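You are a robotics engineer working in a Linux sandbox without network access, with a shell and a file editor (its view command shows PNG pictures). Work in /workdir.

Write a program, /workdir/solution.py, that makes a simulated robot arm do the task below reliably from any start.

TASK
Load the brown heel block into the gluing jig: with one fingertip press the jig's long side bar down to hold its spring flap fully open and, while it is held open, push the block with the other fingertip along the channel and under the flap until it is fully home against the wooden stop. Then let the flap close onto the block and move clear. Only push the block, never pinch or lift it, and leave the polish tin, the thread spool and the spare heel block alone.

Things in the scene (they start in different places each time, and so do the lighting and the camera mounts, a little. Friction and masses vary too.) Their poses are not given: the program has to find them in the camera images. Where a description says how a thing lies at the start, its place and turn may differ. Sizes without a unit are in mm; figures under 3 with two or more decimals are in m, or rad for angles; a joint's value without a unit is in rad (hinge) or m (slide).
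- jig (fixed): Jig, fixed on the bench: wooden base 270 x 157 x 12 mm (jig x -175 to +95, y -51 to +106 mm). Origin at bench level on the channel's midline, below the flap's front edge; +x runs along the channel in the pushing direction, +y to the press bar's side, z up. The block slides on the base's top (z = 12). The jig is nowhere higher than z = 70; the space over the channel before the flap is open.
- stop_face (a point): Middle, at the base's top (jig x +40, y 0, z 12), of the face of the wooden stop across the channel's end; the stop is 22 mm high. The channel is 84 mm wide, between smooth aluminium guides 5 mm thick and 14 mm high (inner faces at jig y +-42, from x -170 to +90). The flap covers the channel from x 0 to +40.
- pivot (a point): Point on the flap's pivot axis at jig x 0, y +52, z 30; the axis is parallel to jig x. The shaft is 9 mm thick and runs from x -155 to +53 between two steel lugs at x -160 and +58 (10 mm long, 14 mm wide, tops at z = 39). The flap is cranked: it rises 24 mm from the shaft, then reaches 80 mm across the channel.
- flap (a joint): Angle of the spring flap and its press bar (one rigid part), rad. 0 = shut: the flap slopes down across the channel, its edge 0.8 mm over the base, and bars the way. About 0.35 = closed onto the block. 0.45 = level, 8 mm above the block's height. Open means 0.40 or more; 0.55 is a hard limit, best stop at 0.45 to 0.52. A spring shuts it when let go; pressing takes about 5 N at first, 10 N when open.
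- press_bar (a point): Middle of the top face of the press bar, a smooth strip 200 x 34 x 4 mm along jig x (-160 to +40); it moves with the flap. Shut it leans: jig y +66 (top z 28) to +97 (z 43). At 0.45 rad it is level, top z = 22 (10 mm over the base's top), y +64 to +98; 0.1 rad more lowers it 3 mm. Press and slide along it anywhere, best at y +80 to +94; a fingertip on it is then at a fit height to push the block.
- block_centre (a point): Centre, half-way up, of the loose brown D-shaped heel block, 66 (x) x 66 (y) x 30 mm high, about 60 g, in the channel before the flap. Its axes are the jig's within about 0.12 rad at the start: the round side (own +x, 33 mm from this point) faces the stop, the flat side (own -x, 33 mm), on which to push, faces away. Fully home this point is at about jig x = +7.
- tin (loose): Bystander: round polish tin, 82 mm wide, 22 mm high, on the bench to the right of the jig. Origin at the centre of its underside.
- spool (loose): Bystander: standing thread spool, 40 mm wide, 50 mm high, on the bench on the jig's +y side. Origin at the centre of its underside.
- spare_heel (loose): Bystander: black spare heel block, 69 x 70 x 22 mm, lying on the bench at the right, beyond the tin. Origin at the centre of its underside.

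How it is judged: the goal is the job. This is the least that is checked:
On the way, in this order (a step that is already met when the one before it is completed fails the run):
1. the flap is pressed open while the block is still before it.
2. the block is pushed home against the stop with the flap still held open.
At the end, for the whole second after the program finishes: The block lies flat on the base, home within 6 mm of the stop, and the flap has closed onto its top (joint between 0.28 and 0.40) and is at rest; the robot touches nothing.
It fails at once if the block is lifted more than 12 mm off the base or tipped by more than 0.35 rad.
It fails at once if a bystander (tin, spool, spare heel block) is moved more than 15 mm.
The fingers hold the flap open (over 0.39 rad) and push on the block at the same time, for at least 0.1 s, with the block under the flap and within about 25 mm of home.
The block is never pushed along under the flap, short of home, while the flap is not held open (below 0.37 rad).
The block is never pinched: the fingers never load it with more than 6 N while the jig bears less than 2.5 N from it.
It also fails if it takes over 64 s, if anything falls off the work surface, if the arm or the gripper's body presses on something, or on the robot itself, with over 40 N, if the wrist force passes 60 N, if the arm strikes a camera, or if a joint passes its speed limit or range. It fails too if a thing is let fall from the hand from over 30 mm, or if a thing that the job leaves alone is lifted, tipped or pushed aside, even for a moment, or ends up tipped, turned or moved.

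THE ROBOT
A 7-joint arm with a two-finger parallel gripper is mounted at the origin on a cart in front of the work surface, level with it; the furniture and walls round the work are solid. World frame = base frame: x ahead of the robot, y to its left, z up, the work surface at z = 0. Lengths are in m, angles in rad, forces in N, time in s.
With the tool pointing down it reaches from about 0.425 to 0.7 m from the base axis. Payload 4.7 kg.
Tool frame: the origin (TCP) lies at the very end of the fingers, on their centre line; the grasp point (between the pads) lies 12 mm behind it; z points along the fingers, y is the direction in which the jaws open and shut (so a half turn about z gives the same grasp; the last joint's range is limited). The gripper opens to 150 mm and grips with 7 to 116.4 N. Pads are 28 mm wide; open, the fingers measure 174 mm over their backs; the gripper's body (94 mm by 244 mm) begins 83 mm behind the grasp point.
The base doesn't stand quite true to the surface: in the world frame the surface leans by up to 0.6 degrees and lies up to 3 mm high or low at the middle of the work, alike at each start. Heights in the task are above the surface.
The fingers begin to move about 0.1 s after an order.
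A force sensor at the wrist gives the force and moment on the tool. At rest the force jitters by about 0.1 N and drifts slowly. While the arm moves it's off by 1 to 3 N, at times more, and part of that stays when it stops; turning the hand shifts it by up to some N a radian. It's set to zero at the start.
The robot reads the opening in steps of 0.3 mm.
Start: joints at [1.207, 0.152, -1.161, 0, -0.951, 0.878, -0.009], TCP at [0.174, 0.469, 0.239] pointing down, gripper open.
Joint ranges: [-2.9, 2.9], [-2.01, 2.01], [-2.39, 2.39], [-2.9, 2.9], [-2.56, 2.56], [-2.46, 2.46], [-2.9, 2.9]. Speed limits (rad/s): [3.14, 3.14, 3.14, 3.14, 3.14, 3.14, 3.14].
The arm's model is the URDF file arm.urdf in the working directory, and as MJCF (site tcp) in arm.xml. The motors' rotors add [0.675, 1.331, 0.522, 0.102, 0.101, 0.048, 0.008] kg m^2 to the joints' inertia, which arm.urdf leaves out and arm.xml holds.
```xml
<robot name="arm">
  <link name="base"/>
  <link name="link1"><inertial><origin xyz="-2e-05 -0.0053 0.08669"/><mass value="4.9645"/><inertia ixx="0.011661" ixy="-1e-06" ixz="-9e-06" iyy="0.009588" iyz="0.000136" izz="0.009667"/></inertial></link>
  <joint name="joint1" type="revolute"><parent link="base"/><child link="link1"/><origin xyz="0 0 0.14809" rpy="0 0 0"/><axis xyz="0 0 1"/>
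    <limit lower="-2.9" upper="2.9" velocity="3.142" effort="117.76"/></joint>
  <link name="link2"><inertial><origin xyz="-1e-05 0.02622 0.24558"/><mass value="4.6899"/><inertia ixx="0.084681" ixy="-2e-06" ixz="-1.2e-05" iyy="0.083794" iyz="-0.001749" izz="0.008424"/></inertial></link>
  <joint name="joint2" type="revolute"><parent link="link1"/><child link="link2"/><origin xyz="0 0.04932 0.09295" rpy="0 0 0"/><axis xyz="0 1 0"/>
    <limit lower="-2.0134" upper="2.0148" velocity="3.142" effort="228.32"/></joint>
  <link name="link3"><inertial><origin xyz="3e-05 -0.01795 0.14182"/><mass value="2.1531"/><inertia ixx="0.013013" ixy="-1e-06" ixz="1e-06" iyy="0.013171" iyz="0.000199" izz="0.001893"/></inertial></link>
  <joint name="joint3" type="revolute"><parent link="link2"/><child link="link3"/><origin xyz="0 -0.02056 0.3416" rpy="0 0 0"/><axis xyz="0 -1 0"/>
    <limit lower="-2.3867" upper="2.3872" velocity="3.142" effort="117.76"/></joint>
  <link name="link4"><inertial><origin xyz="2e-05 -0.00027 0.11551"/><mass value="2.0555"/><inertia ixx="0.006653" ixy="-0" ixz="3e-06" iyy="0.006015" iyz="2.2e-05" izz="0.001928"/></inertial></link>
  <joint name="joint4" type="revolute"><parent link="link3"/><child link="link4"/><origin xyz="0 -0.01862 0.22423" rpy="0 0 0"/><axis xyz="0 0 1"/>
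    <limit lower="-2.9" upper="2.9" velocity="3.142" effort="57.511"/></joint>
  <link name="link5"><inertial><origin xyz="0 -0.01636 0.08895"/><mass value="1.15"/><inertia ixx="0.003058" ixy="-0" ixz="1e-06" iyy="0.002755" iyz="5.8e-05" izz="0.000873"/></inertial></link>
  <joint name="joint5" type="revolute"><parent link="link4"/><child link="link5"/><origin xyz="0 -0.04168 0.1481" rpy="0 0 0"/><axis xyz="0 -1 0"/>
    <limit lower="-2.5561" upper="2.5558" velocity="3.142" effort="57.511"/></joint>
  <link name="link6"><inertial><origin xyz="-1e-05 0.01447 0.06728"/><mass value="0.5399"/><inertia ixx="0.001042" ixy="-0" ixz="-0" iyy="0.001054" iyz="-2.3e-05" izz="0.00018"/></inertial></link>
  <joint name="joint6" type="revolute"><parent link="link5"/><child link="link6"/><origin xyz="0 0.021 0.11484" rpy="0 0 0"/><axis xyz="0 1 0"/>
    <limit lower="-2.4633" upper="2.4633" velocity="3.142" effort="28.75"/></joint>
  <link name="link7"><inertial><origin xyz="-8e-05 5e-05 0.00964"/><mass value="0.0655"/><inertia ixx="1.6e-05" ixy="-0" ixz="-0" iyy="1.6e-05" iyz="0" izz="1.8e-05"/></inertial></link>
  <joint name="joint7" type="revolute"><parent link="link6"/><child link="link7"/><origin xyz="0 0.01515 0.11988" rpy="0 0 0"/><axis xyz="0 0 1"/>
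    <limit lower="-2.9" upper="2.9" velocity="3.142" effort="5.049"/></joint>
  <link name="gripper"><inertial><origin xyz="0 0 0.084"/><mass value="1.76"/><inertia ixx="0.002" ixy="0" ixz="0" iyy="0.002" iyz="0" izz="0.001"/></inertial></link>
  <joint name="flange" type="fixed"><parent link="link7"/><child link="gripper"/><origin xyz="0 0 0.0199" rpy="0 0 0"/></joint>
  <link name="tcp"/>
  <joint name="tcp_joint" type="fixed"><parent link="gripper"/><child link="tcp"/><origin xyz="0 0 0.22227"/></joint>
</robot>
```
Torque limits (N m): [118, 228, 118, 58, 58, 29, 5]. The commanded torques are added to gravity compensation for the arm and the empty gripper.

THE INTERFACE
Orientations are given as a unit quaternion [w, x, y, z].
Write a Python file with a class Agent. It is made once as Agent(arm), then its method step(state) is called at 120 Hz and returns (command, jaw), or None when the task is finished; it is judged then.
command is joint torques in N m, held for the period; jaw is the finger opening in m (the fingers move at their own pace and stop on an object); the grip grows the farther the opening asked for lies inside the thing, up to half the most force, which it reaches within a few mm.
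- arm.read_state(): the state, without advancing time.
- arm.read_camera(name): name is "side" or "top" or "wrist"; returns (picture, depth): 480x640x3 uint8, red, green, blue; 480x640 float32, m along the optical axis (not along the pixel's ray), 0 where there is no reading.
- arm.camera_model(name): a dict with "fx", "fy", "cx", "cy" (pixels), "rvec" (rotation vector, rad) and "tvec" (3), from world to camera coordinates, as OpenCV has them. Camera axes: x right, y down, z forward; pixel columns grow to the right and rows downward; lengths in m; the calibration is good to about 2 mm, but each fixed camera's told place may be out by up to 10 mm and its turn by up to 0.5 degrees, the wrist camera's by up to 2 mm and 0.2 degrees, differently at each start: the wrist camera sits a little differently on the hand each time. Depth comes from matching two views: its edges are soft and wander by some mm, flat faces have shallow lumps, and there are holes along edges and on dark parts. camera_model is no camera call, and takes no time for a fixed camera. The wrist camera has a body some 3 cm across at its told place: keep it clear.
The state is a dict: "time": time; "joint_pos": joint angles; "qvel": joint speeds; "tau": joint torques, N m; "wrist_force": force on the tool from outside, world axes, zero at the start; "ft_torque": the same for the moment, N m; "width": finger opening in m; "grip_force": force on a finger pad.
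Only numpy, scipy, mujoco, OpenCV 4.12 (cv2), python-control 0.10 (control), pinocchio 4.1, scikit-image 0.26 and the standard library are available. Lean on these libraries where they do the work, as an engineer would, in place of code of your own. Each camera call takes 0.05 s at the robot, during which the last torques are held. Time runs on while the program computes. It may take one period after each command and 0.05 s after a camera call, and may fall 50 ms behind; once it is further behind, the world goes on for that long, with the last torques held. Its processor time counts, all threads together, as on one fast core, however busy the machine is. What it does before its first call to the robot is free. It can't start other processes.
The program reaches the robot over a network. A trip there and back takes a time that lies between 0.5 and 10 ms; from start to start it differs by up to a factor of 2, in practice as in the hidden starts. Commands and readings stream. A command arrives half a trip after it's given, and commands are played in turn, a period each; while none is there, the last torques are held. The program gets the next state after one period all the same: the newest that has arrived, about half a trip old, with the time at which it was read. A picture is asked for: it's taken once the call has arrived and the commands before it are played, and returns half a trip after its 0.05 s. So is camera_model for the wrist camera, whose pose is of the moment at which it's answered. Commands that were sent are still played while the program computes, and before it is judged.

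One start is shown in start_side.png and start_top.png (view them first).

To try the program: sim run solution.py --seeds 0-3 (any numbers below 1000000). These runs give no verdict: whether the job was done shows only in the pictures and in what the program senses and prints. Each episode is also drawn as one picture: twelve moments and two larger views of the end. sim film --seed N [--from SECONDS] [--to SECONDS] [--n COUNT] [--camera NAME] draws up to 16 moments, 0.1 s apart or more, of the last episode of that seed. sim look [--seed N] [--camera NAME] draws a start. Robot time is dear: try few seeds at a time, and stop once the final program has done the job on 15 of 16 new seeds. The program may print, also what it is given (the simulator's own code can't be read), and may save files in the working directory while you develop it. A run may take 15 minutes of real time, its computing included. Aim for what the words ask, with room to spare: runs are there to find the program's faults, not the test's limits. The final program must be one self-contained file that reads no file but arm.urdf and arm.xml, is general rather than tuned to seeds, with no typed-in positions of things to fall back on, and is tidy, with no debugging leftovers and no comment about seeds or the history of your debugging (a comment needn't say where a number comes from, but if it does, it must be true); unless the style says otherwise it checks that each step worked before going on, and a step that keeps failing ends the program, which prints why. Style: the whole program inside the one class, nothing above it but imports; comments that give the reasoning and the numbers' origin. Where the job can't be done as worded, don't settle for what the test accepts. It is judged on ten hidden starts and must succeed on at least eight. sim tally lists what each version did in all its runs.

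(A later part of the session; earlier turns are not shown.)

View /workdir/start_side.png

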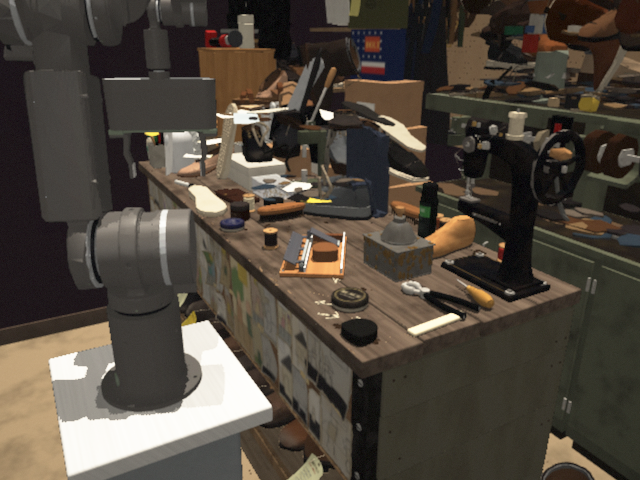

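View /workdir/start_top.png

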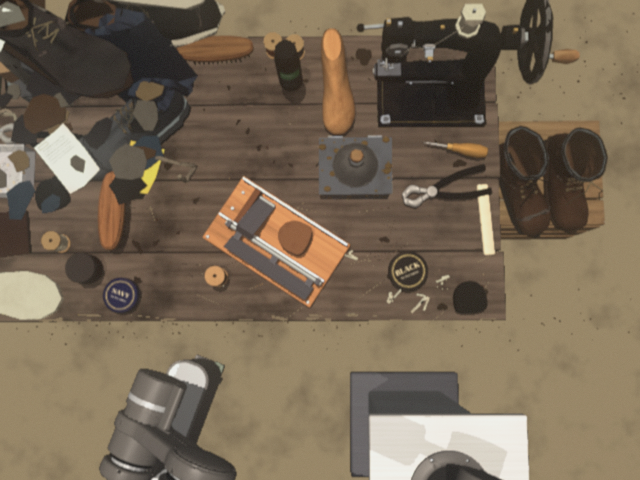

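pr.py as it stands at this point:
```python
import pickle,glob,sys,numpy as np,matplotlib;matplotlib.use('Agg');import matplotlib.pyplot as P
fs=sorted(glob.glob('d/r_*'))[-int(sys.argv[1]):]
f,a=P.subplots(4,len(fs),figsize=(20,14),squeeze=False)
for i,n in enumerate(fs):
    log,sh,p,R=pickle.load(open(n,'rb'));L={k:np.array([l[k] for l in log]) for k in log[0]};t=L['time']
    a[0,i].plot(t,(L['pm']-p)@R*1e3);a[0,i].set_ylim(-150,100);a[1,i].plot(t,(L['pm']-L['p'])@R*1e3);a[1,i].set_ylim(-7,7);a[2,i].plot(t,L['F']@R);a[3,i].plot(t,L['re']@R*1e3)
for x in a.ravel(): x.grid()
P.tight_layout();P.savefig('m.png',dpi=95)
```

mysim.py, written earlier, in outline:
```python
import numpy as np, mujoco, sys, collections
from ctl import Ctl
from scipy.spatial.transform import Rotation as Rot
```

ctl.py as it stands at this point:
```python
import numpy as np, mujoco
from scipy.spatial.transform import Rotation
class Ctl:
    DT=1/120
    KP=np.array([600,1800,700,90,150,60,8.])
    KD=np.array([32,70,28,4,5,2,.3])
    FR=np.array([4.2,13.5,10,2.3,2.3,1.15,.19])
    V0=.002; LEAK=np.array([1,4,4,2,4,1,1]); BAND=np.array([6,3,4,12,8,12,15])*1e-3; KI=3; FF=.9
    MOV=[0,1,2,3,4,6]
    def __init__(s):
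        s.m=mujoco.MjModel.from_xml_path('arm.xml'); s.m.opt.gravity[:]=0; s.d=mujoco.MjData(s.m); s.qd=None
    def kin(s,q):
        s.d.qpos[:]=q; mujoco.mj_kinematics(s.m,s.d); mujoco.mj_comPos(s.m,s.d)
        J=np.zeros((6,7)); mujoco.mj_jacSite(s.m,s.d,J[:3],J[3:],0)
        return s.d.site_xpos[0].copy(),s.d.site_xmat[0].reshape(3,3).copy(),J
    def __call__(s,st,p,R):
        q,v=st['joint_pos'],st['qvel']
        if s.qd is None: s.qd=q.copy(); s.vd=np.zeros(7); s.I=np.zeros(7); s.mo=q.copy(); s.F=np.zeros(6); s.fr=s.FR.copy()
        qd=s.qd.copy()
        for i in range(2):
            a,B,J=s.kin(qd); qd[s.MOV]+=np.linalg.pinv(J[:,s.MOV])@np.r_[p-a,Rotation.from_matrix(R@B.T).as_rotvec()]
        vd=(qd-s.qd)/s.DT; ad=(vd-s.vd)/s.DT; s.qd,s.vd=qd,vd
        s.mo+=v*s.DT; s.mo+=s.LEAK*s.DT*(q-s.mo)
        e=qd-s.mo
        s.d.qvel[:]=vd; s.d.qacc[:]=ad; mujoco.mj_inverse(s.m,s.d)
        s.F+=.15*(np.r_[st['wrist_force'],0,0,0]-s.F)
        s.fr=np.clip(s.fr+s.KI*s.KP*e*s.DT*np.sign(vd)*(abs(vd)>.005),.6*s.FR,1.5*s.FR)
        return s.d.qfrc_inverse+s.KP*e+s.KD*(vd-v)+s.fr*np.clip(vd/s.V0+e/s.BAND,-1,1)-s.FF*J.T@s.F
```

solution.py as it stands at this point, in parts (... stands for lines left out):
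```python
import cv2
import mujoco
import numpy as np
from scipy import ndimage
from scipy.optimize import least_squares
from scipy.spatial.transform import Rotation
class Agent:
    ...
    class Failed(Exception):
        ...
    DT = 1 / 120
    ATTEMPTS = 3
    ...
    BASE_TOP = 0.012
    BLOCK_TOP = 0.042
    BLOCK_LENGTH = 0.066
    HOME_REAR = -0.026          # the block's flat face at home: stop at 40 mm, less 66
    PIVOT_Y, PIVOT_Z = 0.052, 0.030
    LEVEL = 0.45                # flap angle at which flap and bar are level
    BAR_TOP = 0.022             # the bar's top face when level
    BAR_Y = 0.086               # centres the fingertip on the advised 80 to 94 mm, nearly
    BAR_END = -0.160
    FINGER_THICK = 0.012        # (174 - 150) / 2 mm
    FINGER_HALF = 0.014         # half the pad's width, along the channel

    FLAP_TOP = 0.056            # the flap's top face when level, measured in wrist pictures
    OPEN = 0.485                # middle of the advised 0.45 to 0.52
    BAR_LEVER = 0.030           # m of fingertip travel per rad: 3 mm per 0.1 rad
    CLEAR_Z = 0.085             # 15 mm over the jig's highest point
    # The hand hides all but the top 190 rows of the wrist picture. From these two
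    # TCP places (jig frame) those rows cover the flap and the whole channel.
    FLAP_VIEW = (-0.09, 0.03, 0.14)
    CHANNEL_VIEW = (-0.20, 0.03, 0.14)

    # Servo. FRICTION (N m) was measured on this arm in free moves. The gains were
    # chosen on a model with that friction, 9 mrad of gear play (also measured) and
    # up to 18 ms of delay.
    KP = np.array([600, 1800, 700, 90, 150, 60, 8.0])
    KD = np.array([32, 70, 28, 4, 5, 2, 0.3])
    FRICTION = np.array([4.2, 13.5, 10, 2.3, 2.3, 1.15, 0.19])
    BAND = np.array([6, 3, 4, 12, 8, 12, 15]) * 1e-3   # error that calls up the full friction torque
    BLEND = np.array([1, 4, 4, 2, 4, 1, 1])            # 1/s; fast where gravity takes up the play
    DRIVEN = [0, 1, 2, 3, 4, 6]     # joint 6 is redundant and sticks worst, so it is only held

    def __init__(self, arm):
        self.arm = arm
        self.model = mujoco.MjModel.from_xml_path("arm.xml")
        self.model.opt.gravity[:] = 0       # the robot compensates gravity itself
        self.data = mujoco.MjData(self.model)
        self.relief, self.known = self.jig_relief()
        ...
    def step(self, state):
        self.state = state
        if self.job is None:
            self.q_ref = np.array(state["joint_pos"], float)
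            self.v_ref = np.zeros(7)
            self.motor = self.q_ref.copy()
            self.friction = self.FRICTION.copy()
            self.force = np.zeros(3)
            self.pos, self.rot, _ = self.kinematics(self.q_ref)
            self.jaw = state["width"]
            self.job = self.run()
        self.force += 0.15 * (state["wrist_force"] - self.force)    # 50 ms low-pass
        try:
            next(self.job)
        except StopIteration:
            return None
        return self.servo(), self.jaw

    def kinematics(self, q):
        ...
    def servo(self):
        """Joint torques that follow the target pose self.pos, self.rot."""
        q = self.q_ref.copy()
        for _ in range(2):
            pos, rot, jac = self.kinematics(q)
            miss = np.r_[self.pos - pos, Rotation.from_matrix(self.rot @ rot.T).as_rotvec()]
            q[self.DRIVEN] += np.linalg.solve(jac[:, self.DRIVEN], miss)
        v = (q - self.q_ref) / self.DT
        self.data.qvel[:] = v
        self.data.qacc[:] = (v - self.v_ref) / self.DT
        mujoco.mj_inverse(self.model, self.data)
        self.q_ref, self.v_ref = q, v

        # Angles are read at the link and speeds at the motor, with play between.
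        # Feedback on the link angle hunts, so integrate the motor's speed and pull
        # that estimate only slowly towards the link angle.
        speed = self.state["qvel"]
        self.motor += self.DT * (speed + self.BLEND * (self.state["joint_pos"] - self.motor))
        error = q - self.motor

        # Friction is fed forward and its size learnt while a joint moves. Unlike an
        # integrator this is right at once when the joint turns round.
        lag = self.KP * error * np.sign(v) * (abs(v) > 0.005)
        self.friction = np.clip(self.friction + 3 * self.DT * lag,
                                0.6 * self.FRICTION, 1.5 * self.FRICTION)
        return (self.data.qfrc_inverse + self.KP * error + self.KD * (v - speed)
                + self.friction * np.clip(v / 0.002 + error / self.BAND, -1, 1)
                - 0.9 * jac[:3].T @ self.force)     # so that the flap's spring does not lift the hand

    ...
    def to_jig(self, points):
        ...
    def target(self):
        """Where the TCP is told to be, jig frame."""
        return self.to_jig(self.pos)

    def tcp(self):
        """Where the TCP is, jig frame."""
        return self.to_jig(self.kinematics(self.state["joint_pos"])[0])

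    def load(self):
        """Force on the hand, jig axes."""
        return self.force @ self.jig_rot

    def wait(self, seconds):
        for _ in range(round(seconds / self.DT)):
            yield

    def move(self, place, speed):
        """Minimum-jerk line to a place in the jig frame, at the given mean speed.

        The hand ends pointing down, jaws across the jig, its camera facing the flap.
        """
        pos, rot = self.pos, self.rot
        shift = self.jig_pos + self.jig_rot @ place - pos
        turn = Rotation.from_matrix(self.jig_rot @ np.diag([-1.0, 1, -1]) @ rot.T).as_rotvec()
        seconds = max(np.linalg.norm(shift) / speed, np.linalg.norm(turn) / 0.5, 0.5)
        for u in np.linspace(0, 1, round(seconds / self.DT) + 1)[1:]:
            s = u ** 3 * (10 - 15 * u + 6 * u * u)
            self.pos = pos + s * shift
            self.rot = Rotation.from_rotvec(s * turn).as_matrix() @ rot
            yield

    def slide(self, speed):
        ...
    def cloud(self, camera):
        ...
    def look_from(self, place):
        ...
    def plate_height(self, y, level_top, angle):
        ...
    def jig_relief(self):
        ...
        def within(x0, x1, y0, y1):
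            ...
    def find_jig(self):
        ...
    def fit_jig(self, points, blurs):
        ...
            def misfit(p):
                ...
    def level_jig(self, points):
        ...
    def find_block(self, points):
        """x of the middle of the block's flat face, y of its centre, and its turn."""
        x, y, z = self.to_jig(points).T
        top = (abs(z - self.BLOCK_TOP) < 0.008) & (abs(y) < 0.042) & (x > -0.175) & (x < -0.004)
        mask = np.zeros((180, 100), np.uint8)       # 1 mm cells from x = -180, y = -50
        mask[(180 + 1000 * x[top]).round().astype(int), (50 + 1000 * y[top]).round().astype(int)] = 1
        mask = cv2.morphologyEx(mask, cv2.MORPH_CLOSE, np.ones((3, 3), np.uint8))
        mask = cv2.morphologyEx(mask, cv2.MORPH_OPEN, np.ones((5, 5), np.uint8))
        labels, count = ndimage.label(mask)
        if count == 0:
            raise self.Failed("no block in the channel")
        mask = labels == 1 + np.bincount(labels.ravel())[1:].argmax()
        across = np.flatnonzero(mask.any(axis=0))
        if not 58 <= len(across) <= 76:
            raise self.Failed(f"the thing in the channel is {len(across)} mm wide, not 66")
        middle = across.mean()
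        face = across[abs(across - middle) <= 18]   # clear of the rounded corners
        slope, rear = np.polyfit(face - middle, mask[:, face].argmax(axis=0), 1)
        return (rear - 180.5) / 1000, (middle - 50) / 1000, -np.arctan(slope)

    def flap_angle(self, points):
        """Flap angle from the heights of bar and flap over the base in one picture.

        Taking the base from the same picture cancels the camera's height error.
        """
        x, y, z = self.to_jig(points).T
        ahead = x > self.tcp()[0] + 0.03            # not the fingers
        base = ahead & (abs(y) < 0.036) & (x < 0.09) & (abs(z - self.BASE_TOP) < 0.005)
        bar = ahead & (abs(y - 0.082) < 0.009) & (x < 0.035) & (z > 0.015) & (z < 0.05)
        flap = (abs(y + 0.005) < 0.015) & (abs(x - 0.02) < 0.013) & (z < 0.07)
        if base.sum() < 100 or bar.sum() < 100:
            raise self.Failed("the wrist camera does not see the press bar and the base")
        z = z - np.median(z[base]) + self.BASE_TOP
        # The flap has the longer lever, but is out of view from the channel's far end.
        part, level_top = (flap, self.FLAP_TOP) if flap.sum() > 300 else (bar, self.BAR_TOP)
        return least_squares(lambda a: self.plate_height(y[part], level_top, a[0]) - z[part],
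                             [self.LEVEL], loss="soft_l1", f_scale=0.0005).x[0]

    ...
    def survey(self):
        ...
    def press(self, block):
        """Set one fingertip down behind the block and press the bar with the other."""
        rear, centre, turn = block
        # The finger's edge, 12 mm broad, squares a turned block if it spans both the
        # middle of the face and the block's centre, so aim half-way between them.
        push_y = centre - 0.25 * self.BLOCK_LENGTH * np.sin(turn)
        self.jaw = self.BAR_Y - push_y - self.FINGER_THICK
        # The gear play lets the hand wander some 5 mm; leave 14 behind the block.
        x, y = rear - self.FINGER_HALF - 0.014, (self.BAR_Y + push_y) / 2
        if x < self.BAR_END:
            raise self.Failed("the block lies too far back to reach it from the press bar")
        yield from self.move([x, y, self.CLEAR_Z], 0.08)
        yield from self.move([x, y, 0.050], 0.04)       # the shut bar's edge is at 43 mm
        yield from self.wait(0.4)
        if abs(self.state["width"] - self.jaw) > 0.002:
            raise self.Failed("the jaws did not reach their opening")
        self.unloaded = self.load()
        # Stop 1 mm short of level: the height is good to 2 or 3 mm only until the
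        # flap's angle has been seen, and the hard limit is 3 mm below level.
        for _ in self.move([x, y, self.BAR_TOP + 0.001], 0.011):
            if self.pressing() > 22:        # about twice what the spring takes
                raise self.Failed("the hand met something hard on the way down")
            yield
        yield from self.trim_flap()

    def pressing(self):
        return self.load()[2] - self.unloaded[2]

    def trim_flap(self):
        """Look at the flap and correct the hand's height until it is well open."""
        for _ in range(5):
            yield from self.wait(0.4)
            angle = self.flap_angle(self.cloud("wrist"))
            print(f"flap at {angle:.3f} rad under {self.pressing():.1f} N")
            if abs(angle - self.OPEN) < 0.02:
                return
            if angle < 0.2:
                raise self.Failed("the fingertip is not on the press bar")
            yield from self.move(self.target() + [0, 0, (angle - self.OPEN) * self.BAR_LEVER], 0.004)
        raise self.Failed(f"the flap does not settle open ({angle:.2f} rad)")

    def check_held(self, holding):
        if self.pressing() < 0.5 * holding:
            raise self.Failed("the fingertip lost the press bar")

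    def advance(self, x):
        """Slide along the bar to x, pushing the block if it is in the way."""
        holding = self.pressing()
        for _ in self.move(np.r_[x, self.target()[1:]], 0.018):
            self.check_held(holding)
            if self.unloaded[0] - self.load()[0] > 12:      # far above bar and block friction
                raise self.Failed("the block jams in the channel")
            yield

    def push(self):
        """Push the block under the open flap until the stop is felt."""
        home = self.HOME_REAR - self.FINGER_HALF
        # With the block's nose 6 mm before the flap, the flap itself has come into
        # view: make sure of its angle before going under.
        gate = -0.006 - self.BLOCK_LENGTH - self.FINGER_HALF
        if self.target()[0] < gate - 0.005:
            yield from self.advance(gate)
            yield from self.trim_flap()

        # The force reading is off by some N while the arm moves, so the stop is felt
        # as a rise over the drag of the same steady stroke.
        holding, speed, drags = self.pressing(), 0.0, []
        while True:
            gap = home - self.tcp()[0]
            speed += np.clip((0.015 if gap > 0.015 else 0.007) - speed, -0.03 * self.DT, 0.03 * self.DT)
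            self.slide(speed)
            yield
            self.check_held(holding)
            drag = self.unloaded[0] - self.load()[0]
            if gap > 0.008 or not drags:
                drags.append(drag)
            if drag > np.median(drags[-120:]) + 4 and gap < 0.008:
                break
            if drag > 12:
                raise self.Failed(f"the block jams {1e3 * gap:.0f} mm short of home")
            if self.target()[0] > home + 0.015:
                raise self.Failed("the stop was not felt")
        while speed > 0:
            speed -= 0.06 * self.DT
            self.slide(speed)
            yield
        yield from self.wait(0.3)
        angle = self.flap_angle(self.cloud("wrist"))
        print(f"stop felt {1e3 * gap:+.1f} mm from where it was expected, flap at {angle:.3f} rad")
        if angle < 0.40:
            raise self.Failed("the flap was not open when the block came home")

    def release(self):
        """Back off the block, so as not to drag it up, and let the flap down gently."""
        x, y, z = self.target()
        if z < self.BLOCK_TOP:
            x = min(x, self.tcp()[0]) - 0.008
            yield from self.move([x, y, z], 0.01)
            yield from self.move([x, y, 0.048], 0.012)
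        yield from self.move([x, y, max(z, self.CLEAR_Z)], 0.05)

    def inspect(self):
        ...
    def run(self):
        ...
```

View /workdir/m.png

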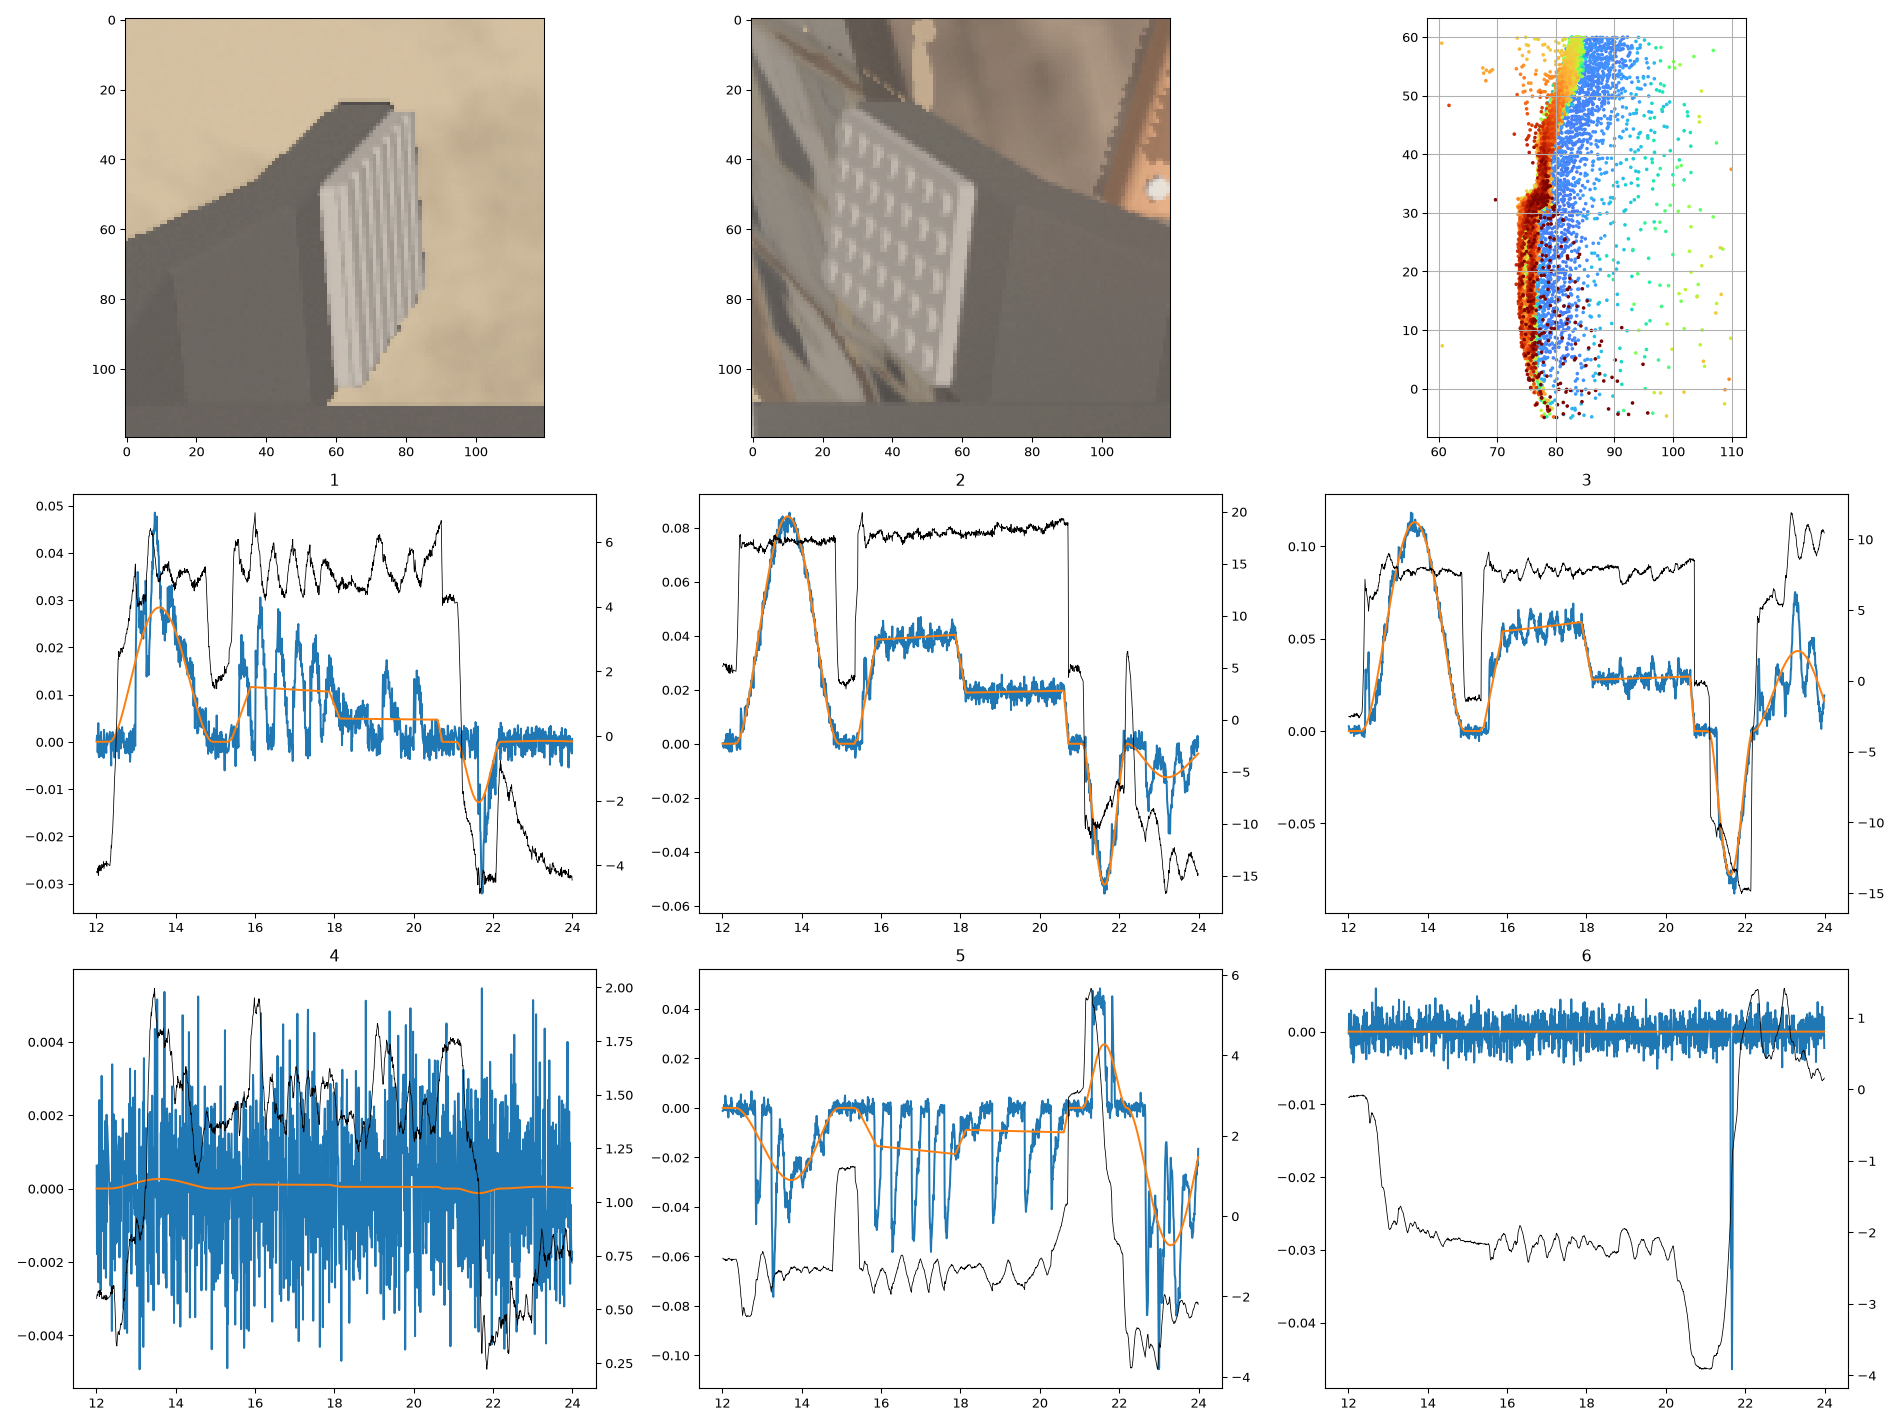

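```bash
cd /workdir; python3 - <<'E'
s=open('solution.py').read()
def rep(a,b):
    global s
    assert s.count(a)==1,a
    s=s.replace(a,b)
rep('''        rear, centre, turn = block
        # The finger's edge, 12 mm broad, squares a turned block if it spans both the
        # middle of the face and the block's centre, so aim half-way between them.
        push_y = centre - 0.25 * self.BLOCK_LENGTH * np.sin(turn)
        self.jaw = self.BAR_Y - push_y - self.FINGER_THICK
''','''        rear, centre, _ = block
        # Push in line with the block's centre, so that it is not steered aside.
        self.jaw = self.BAR_Y - centre - 2 * self.FINGER_MID
''')
rep("(self.BAR_Y + push_y) / 2","(self.BAR_Y + centre) / 2")
rep("    FINGER_THICK = 0.012        # (174 - 150) / 2 mm\n","")
rep("    BAR_Y = 0.086               # centres the fingertip on the advised 80 to 94 mm, nearly\n","    BAR_Y = 0.087               # middle of the advised 80 to 94 mm\n")
rep("    OPEN = 0.485","    # Pad face to the middle of the finger behind it, which is what meets the block:\n    # in wrist pictures the pad takes 3 of the (174 - 150) / 2 = 12 mm.\n    FINGER_MID = 0.0075\n    OPEN = 0.485")
rep("self.friction + 3 * self.DT","self.friction + 1.5 * self.DT")
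rep("[32, 70, 28, 4, 5, 2, 0.3]","[35, 70, 28, 4, 5.5, 2, 0.3]")
rep("drags[-120:]) + 4","drags[-120:]) + 3")
rep("58 <= len(across) <= 76","52 <= len(across) <= 80")
rep("""        seconds = max(np.linalg.norm(shift) / speed, np.linalg.norm(turn) / 0.5, 0.5)
""","""        length = np.linalg.norm(shift)
        # The square root keeps the peak acceleration, 5.8 * length / seconds^2, under 0.4 m/s^2.
        seconds = max(length / speed, np.sqrt(15 * length), np.linalg.norm(turn) / 0.5, 0.5)
""")
open('solution.py','w').write(s)
E
cat solution.py dbg_tail.py > dbg.py; sim run dbg.py --seeds 1-4; python3 pr.py 4
```

View /workdir/m.png

```text
seed 1: ran (51.43 s, 0.41 s of it while the program computed)
  peaks (forces smoothed over 0.04 s; joint_speed as a share of its limit): {'wrist_N': 15.89, 'joint_speed': 0.19}
  printed:
    block [-0.1052 -0.002   0.158 ] jig [ 0.5627  0.3882 -0.0048] [-5.000e-02  4.800e-01  6.162e+01]
    flap at 0.448 rad under 8.1 N
    flap at 0.449 rad under 8.2 N
    flap at 0.522 rad under 10.1 N
    flap at 0.447 rad under 7.8 N
    flap at 0.519 rad under 9.8 N
    Attempt 1 failed: the flap does not settle open (0.52 rad).
    block [-0.1051 -0.0015  0.1472] jig [ 0.5627  0.3882 -0.0048] [-5.000e-02  4.800e-01  6.162e+01]
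    flap at 0.448 rad under 8.2 N
    flap at 0.455 rad under 8.4 N
    flap at 0.516 rad under 10.1 N
    flap at 0.450 rad under 8.2 N
    flap at 0.500 rad under 9.7 N
    flap at 0.514 rad under 9.9 N
    flap at 0.515 rad under 10.0 N
    flap at 0.437 rad under 7.9 N
    flap at 0.473 rad under 9.0 N
    stop felt -1.5 mm from where it was expected, flap at 0.517 rad
    block [-0.0252 -0.002   0.132 ] jig [ 0.5627  0.3882 -0.0048] [-5.000e-02  4.800e-01  6.162e+01]
    block -0.8 mm short of home, flap at 0.347 rad
    Done: the block is home and the flap is closed on it.
    /workdir/d/r_1799220516.26.pkl [ 4.31 13.87  9.96  2.83  2.72  1.15  0.22]
seed 2: ran (42.38 s, 0.22 s of it while the program computed)
  peaks (forces smoothed over 0.04 s; joint_speed as a share of its limit): {'wrist_N': 9.7, 'joint_speed': 0.19}
  printed:
    block [-0.0941  0.0005  0.0659] jig [ 0.5701  0.3349 -0.0046] [-0.35  0.39 39.41]
    flap at -0.272 rad under 9.6 N
    Attempt 1 failed: the fingertip is not on the press bar.
    block [-0.0943  0.0005  0.1224] jig [ 0.5701  0.3349 -0.0046] [-0.35  0.39 39.41]
    flap at -0.273 rad under 9.5 N
    Attempt 2 failed: the fingertip is not on the press bar.
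    block [-0.0942  0.0015  0.0617] jig [ 0.5701  0.3349 -0.0046] [-0.35  0.39 39.41]
    flap at -0.273 rad under 9.3 N
    Attempt 3 failed: the fingertip is not on the press bar.
    Giving up: the block could not be loaded.
    /workdir/d/r_1799220501.85.pkl [ 4.02 12.18  9.33  2.7   2.82  1.15  0.2 ]
seed 3: ran (28.33 s, 0.2 s of it while the program computed)
  peaks (forces smoothed over 0.04 s; joint_speed as a share of its limit): {'wrist_N': 15.4, 'joint_speed': 0.16}
  printed:
    block [-0.1131 -0.0005  0.1031] jig [ 0.5587  0.3726 -0.0041] [-0.1   0.53 52.17]
    flap at 0.424 rad under 7.9 N
    flap at 0.479 rad under 10.1 N
    flap at 0.478 rad under 8.8 N
    stop felt -0.8 mm from where it was expected, flap at 0.483 rad
    block [-0.0257 -0.004   0.0289] jig [ 0.5587  0.3726 -0.0041] [-0.1   0.53 52.17]
    block -0.3 mm short of home, flap at 0.350 rad
    Done: the block is home and the flap is closed on it.
    /workdir/d/r_1799220495.09.pkl [ 4.36 13.61 10.2   2.56  2.39  1.15  0.21]
seed 4: ran (42.08 s, 0.23 s of it while the program computed)
  peaks (forces smoothed over 0.04 s; joint_speed as a share of its limit): {'wrist_N': 11.17, 'joint_speed': 0.18}
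  printed:
    block [-0.0946 -0.001   0.1497] jig [ 0.5638  0.3572 -0.0046] [-0.22  0.47 39.37]
    flap at -0.275 rad under 11.1 N
    Attempt 1 failed: the fingertip is not on the press bar.
    block [-0.0945 -0.0005  0.0974] jig [ 0.5638  0.3572 -0.0046] [-0.22  0.47 39.37]
    flap at -0.268 rad under 10.1 N
    Attempt 2 failed: the fingertip is not on the press bar.
    block [-0.0948 -0.0005  0.1134] jig [ 0.5638  0.3572 -0.0046] [-0.22  0.47 39.37]
    flap at -0.268 rad under 10.2 N
    Attempt 3 failed: the fingertip is not on the press bar.
    Giving up: the block could not be loaded.
    /workdir/d/r_1799220502.73.pkl [ 4.61 12.63 10.07  2.32  2.15  1.15  0.19]
seed 1 drawn, picture: /workdir/pics/film_9_1.png
seed 2 drawn, picture: /workdir/pics/film_9_2.png
seed 3 drawn, picture: /workdir/pics/film_9_3.png
seed 4 drawn, picture: /workdir/pics/film_9_4.png
4 run
```

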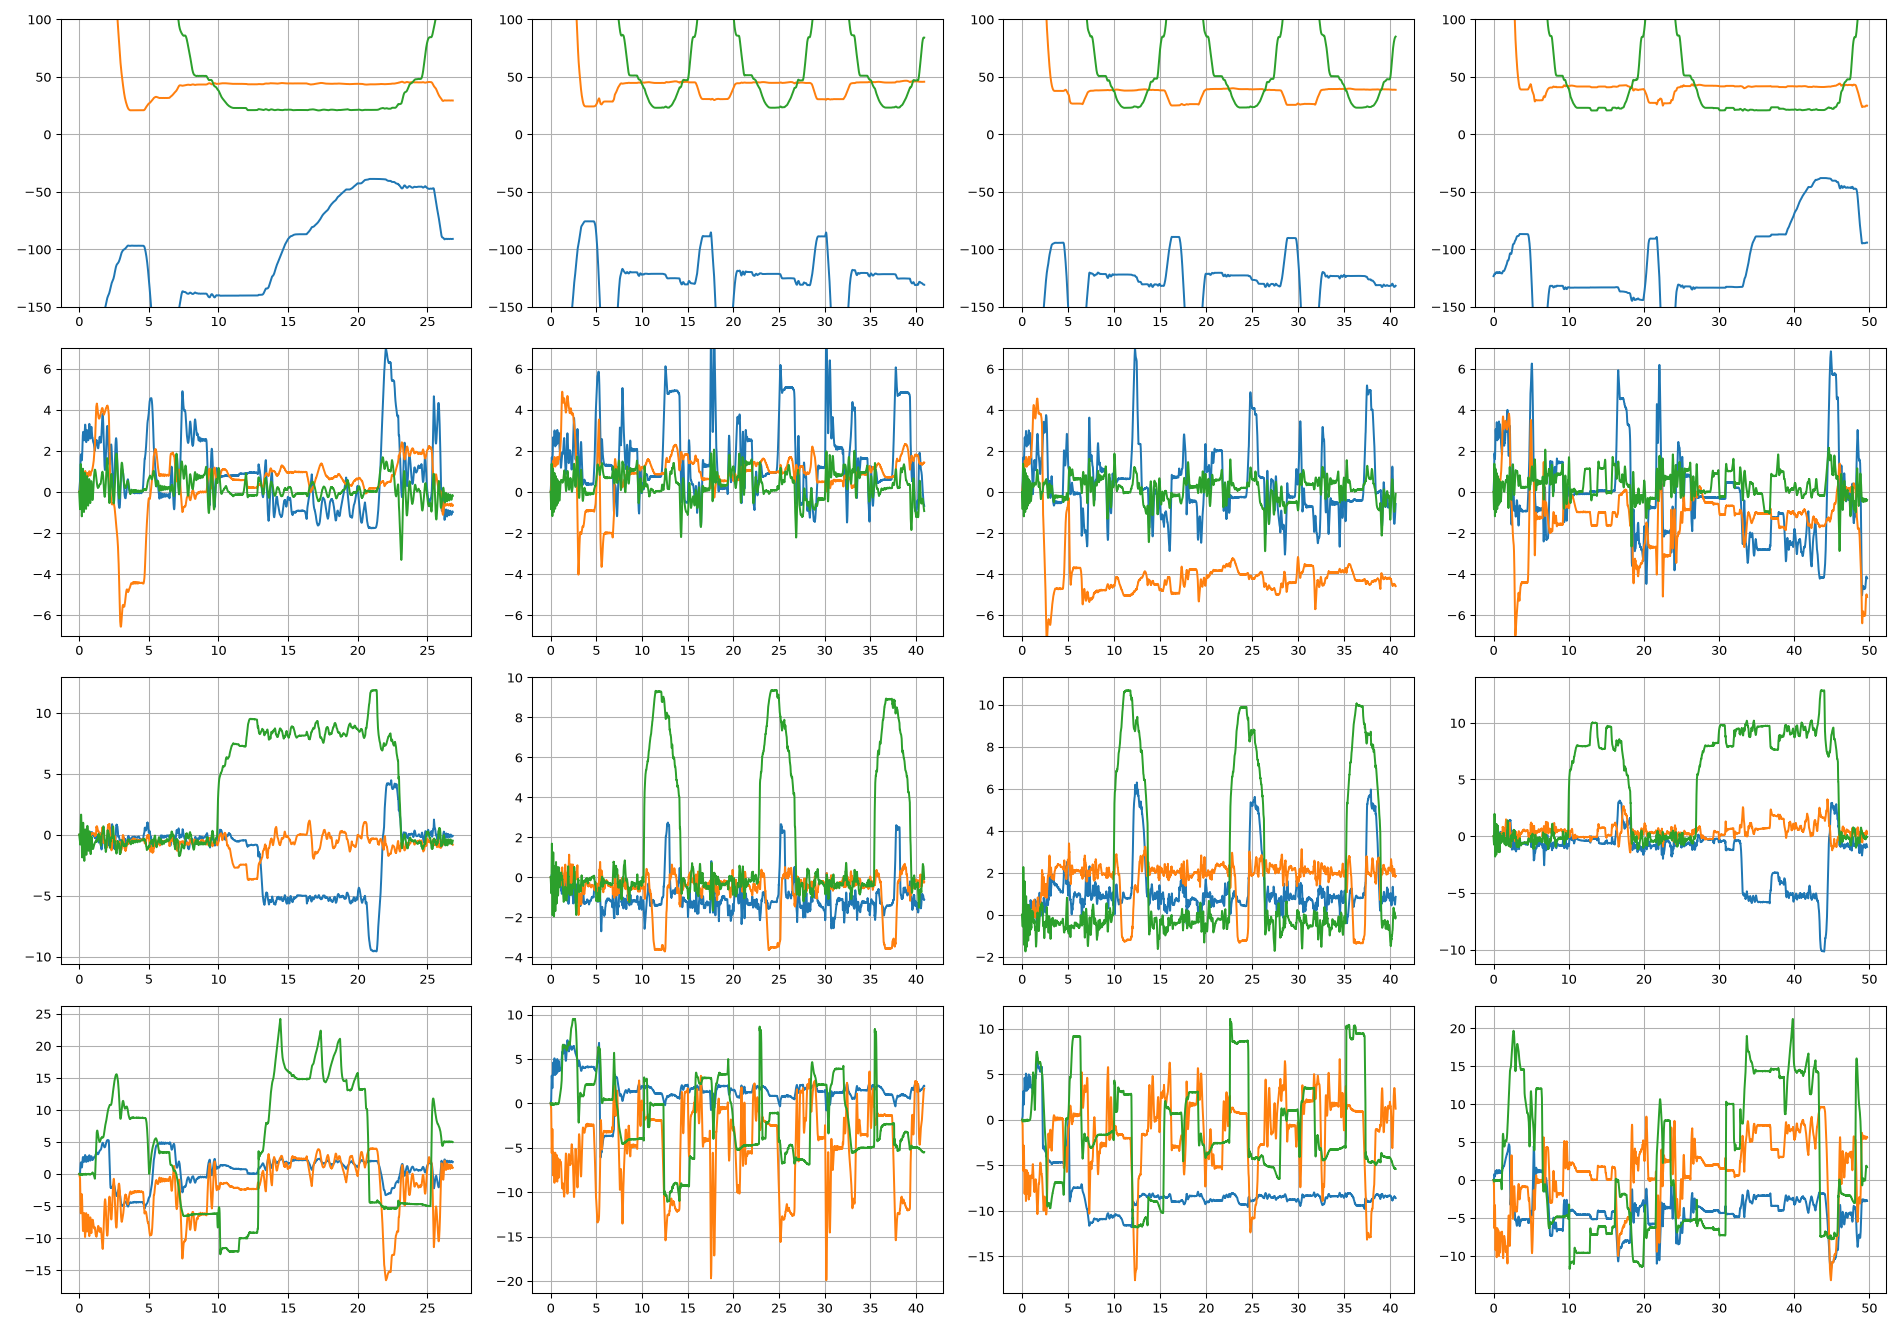

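```bash
cd /workdir; python3 - <<'E'
s=open('solution.py').read()
def rep(a,b):
    global s
    assert s.count(a)==1,a
    s=s.replace(a,b)
rep("(abs(x - 0.02) < 0.013) & (z < 0.07)","(abs(x - 0.02) < 0.013) & (z > 0.044) & (z < 0.07)")
rep("    DRIVEN = [0, 1, 2, 3, 4, 6]     # joint 6 is redundant and sticks worst, so it is only held\n",
"""    # Five joints suffice for a hand that points down. Joints 4 and 6 would have to
    # creep, which their friction does not allow, so they are only held.
    DRIVEN = [0, 1, 2, 4, 6]
    WEIGHT = np.array([1, 1, 1, 0.02, 0.02, 0.02])     # the place counts before the tilt
""")
rep("np.linalg.solve(jac[:, self.DRIVEN], miss)","np.linalg.lstsq(self.WEIGHT[:, None] * jac[:, self.DRIVEN],\n                                              self.WEIGHT * miss, rcond=None)[0]")
rep("[6, 3, 4, 12, 8, 12, 15]","[4, 3, 4, 12, 8, 12, 15]")
rep("            self.force = np.zeros(3)\n","            self.force = np.zeros(3)\n            self.touching = False\n")
rep("""    # 50 ms low-pass
""","""    # 50 ms low-pass
        if not self.touching:       # in free air all that the sensor reads is its offset
            self.offset = self.force.copy()
""")
rep("- 0.9 * jac[:3].T @ self.force)     # so that the flap's spring does not lift the hand","# Bear most of the load, so that the spring and the drag do not bend the path.\n                - 0.9 * jac[:3].T @ (self.force - self.offset))")
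rep('''    def load(self):
        """Force on the hand, jig axes."""
        return self.force @ self.jig_rot
''','''    def pressing(self):
        """Force with which the hand presses down."""
        return (self.force - self.offset) @ self.jig_rot[:, 2]

    def drag(self):
        """Force that holds the hand back along the channel."""
        return (self.offset - self.force) @ self.jig_rot[:, 0]
''')
rep('''    def pressing(self):
        return self.load()[2] - self.unloaded[2]

''','')
rep("self.unloaded = self.load()","self.touching = True")
rep("if self.unloaded[0] - self.load()[0] > 12:  ","if self.drag() > 12:  ")
rep("drag = self.unloaded[0] - self.load()[0]","drag = self.drag()")
rep("""            yield from self.move([x, y, 0.048], 0.012)
""","""            yield from self.move([x, y, 0.048], 0.012)
        self.touching = False
""")
rep('''            if abs(angle - self.OPEN) < 0.02:
                return
            if angle < 0.2:
                raise self.Failed("the fingertip is not on the press bar")
            yield from self.move(self.target() + [0, 0, (angle - self.OPEN) * self.BAR_LEVER], 0.004)
''','''            if angle < 0.2:
                raise self.Failed("the fingertip is not on the press bar")
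            # At rest the arm sticks up to 1.3 mm (0.04 rad) off its target and makes
            # that up only once it slides. So correct from where it really is, and do
            # not wait for more than it can give.
            height = self.tcp()[2] + (angle - self.OPEN) * self.BAR_LEVER
            yield from self.move(np.r_[self.target()[:2], height], 0.004)
            if abs(angle - self.OPEN) < 0.05:
                return
''')
rep("for _ in range(5):","for _ in range(4):")
rep("self.BAR_TOP + 0.001], 0.011)","self.BAR_TOP], 0.011)")
rep("""        # Stop 1 mm short of level: the height is good to 2 or 3 mm only until the
        # flap's angle has been seen, and the hard limit is 3 mm below level.
""","""        # Go no deeper than level: until the flap's angle has been seen, the height is
        # only as good as the camera's place (2 mm), and the hard limit is 3 mm lower.
""")
open('solution.py','w').write(s)
c=open('ctl.py').read().replace("[6,3,4,12","[4,3,4,12").replace("[32,70,28,4,5,","[35,70,28,4,5.5,").replace("KI=3","KI=1.5").replace("MOV=[0,1,2,3,4,6]","MOV=[0,1,2,4,6]")
open('ctl.py','w').write(c)
E
python3 -c "
from mysim import *
for dl,fs in [(.004,1),(.012,.85),(.018,.85),(.018,1.2)]:
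    o=run(dl,fs);print(dl,fs,abs(o).max(0).round(1),abs(o[900:1600]).max(0).round(1))"
cat solution.py dbg_tail.py > dbg.py; sim run dbg.py --seeds 1,2,4,6 || sim run dbg.py --seeds 4-7; python3 pr.py 4
```

View /workdir/m.png

```text
0.004 1 [ 5.5  3.3  2.2  7.8 11.8 14. ] [ 5.3  2.3  0.7  7.8 11.8 10. ]
0.012 0.85 [ 6.4  3.5  2.4  8.2 13.2 15.3] [ 5.8  2.5  0.9  8.1 13.2 11.5]
0.018 0.85 [ 7.9  4.2  3.9 10.7 15.6 14.1] [ 5.4  2.7  0.8  6.1 13.3 11.6]
0.018 1.2 [ 7.9  3.9  3.3 11.2 14.4 12.4] [ 5.2  1.7  0.9  6.7 11.  10.3]
seed 1: ran (28.27 s, 0.2 s of it while the program computed)
  peaks (forces smoothed over 0.04 s; joint_speed as a share of its limit): {'wrist_N': 15.15, 'joint_speed': 0.15}
  printed:
    block [-0.1053 -0.002   0.1506] jig [ 0.5626  0.3884 -0.0047] [-6.000e-02  5.000e-01  6.161e+01]
    flap at 0.461 rad under 8.6 N
    flap at 0.480 rad under 8.8 N
    stop felt -1.9 mm from where it was expected, flap at 0.495 rad
    block [-0.0253 -0.0055  0.1087] jig [ 0.5626  0.3884 -0.0047] [-6.000e-02  5.000e-01  6.161e+01]
    block -0.7 mm short of home, flap at 0.348 rad
    Done: the block is home and the flap is closed on it.
    /workdir/d/r_1799220654.24.pkl [ 4.13 14.01 10.3   2.3   2.38  1.15  0.22]
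seed 2: ran (27.92 s, 0.23 s of it while the program computed)
  peaks (forces smoothed over 0.04 s; joint_speed as a share of its limit): {'wrist_N': 14.61, 'joint_speed': 0.19}
  printed:
    block [-0.0941  0.0005  0.0566] jig [ 0.5702  0.3351 -0.0046] [-0.35  0.4  39.43]
    flap at 0.475 rad under 10.8 N
    flap at 0.484 rad under 9.3 N
    stop felt -1.9 mm from where it was expected, flap at 0.499 rad
    block [-0.025   0.001   0.1018] jig [ 0.5702  0.3351 -0.0046] [-0.35  0.4  39.43]
    block -1.0 mm short of home, flap at 0.340 rad
    Done: the block is home and the flap is closed on it.
    /workdir/d/r_1799220653.81.pkl [ 4.12 13.76 10.11  2.3   2.39  1.15  0.19]
seed 4: ran (27.33 s, 0.13 s of it while the program computed)
  peaks (forces smoothed over 0.04 s; joint_speed as a share of its limit): {'wrist_N': 17.08, 'joint_speed': 0.17}
  printed:
    block [-0.0944 -0.001   0.1568] jig [ 0.5638  0.3574 -0.0046] [-0.21  0.43 39.35]
    flap at 0.466 rad under 10.5 N
    flap at 0.469 rad under 9.8 N
    stop felt +0.2 mm from where it was expected, flap at 0.501 rad
    block [-0.0251 -0.004   0.0696] jig [ 0.5638  0.3574 -0.0046] [-0.21  0.43 39.35]
    block -0.9 mm short of home, flap at 0.346 rad
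    Done: the block is home and the flap is closed on it.
    /workdir/d/r_1799220654.95.pkl [ 4.15 13.86 10.12  2.3   2.38  1.15  0.19]
seed 6: ran (28.18 s, 0.21 s of it while the program computed)
  peaks (forces smoothed over 0.04 s; joint_speed as a share of its limit): {'wrist_N': 14.87, 'joint_speed': 0.17}
  printed:
    block [-0.08    0.      0.1833] jig [ 0.5594  0.3567 -0.0029] [-0.16  0.47 46.87]
    flap at 0.416 rad under 8.7 N
    flap at 0.491 rad under 11.3 N
    flap at 0.480 rad under 9.3 N
    stop felt -1.3 mm from where it was expected, flap at 0.505 rad
    block [-0.0253 -0.002   0.1152] jig [ 0.5594  0.3567 -0.0029] [-0.16  0.47 46.87]
    block -0.7 mm short of home, flap at 0.349 rad
    Done: the block is home and the flap is closed on it.
    /workdir/d/r_1799220654.43.pkl [ 4.06 13.74 10.13  2.3   2.39  1.15  0.22]
seed 1 drawn, picture: /workdir/pics/film_13_1.png
seed 2 drawn, picture: /workdir/pics/film_13_2.png
seed 4 drawn, picture: /workdir/pics/film_13_4.png
seed 6 drawn, picture: /workdir/pics/film_13_6.png
4 run
```

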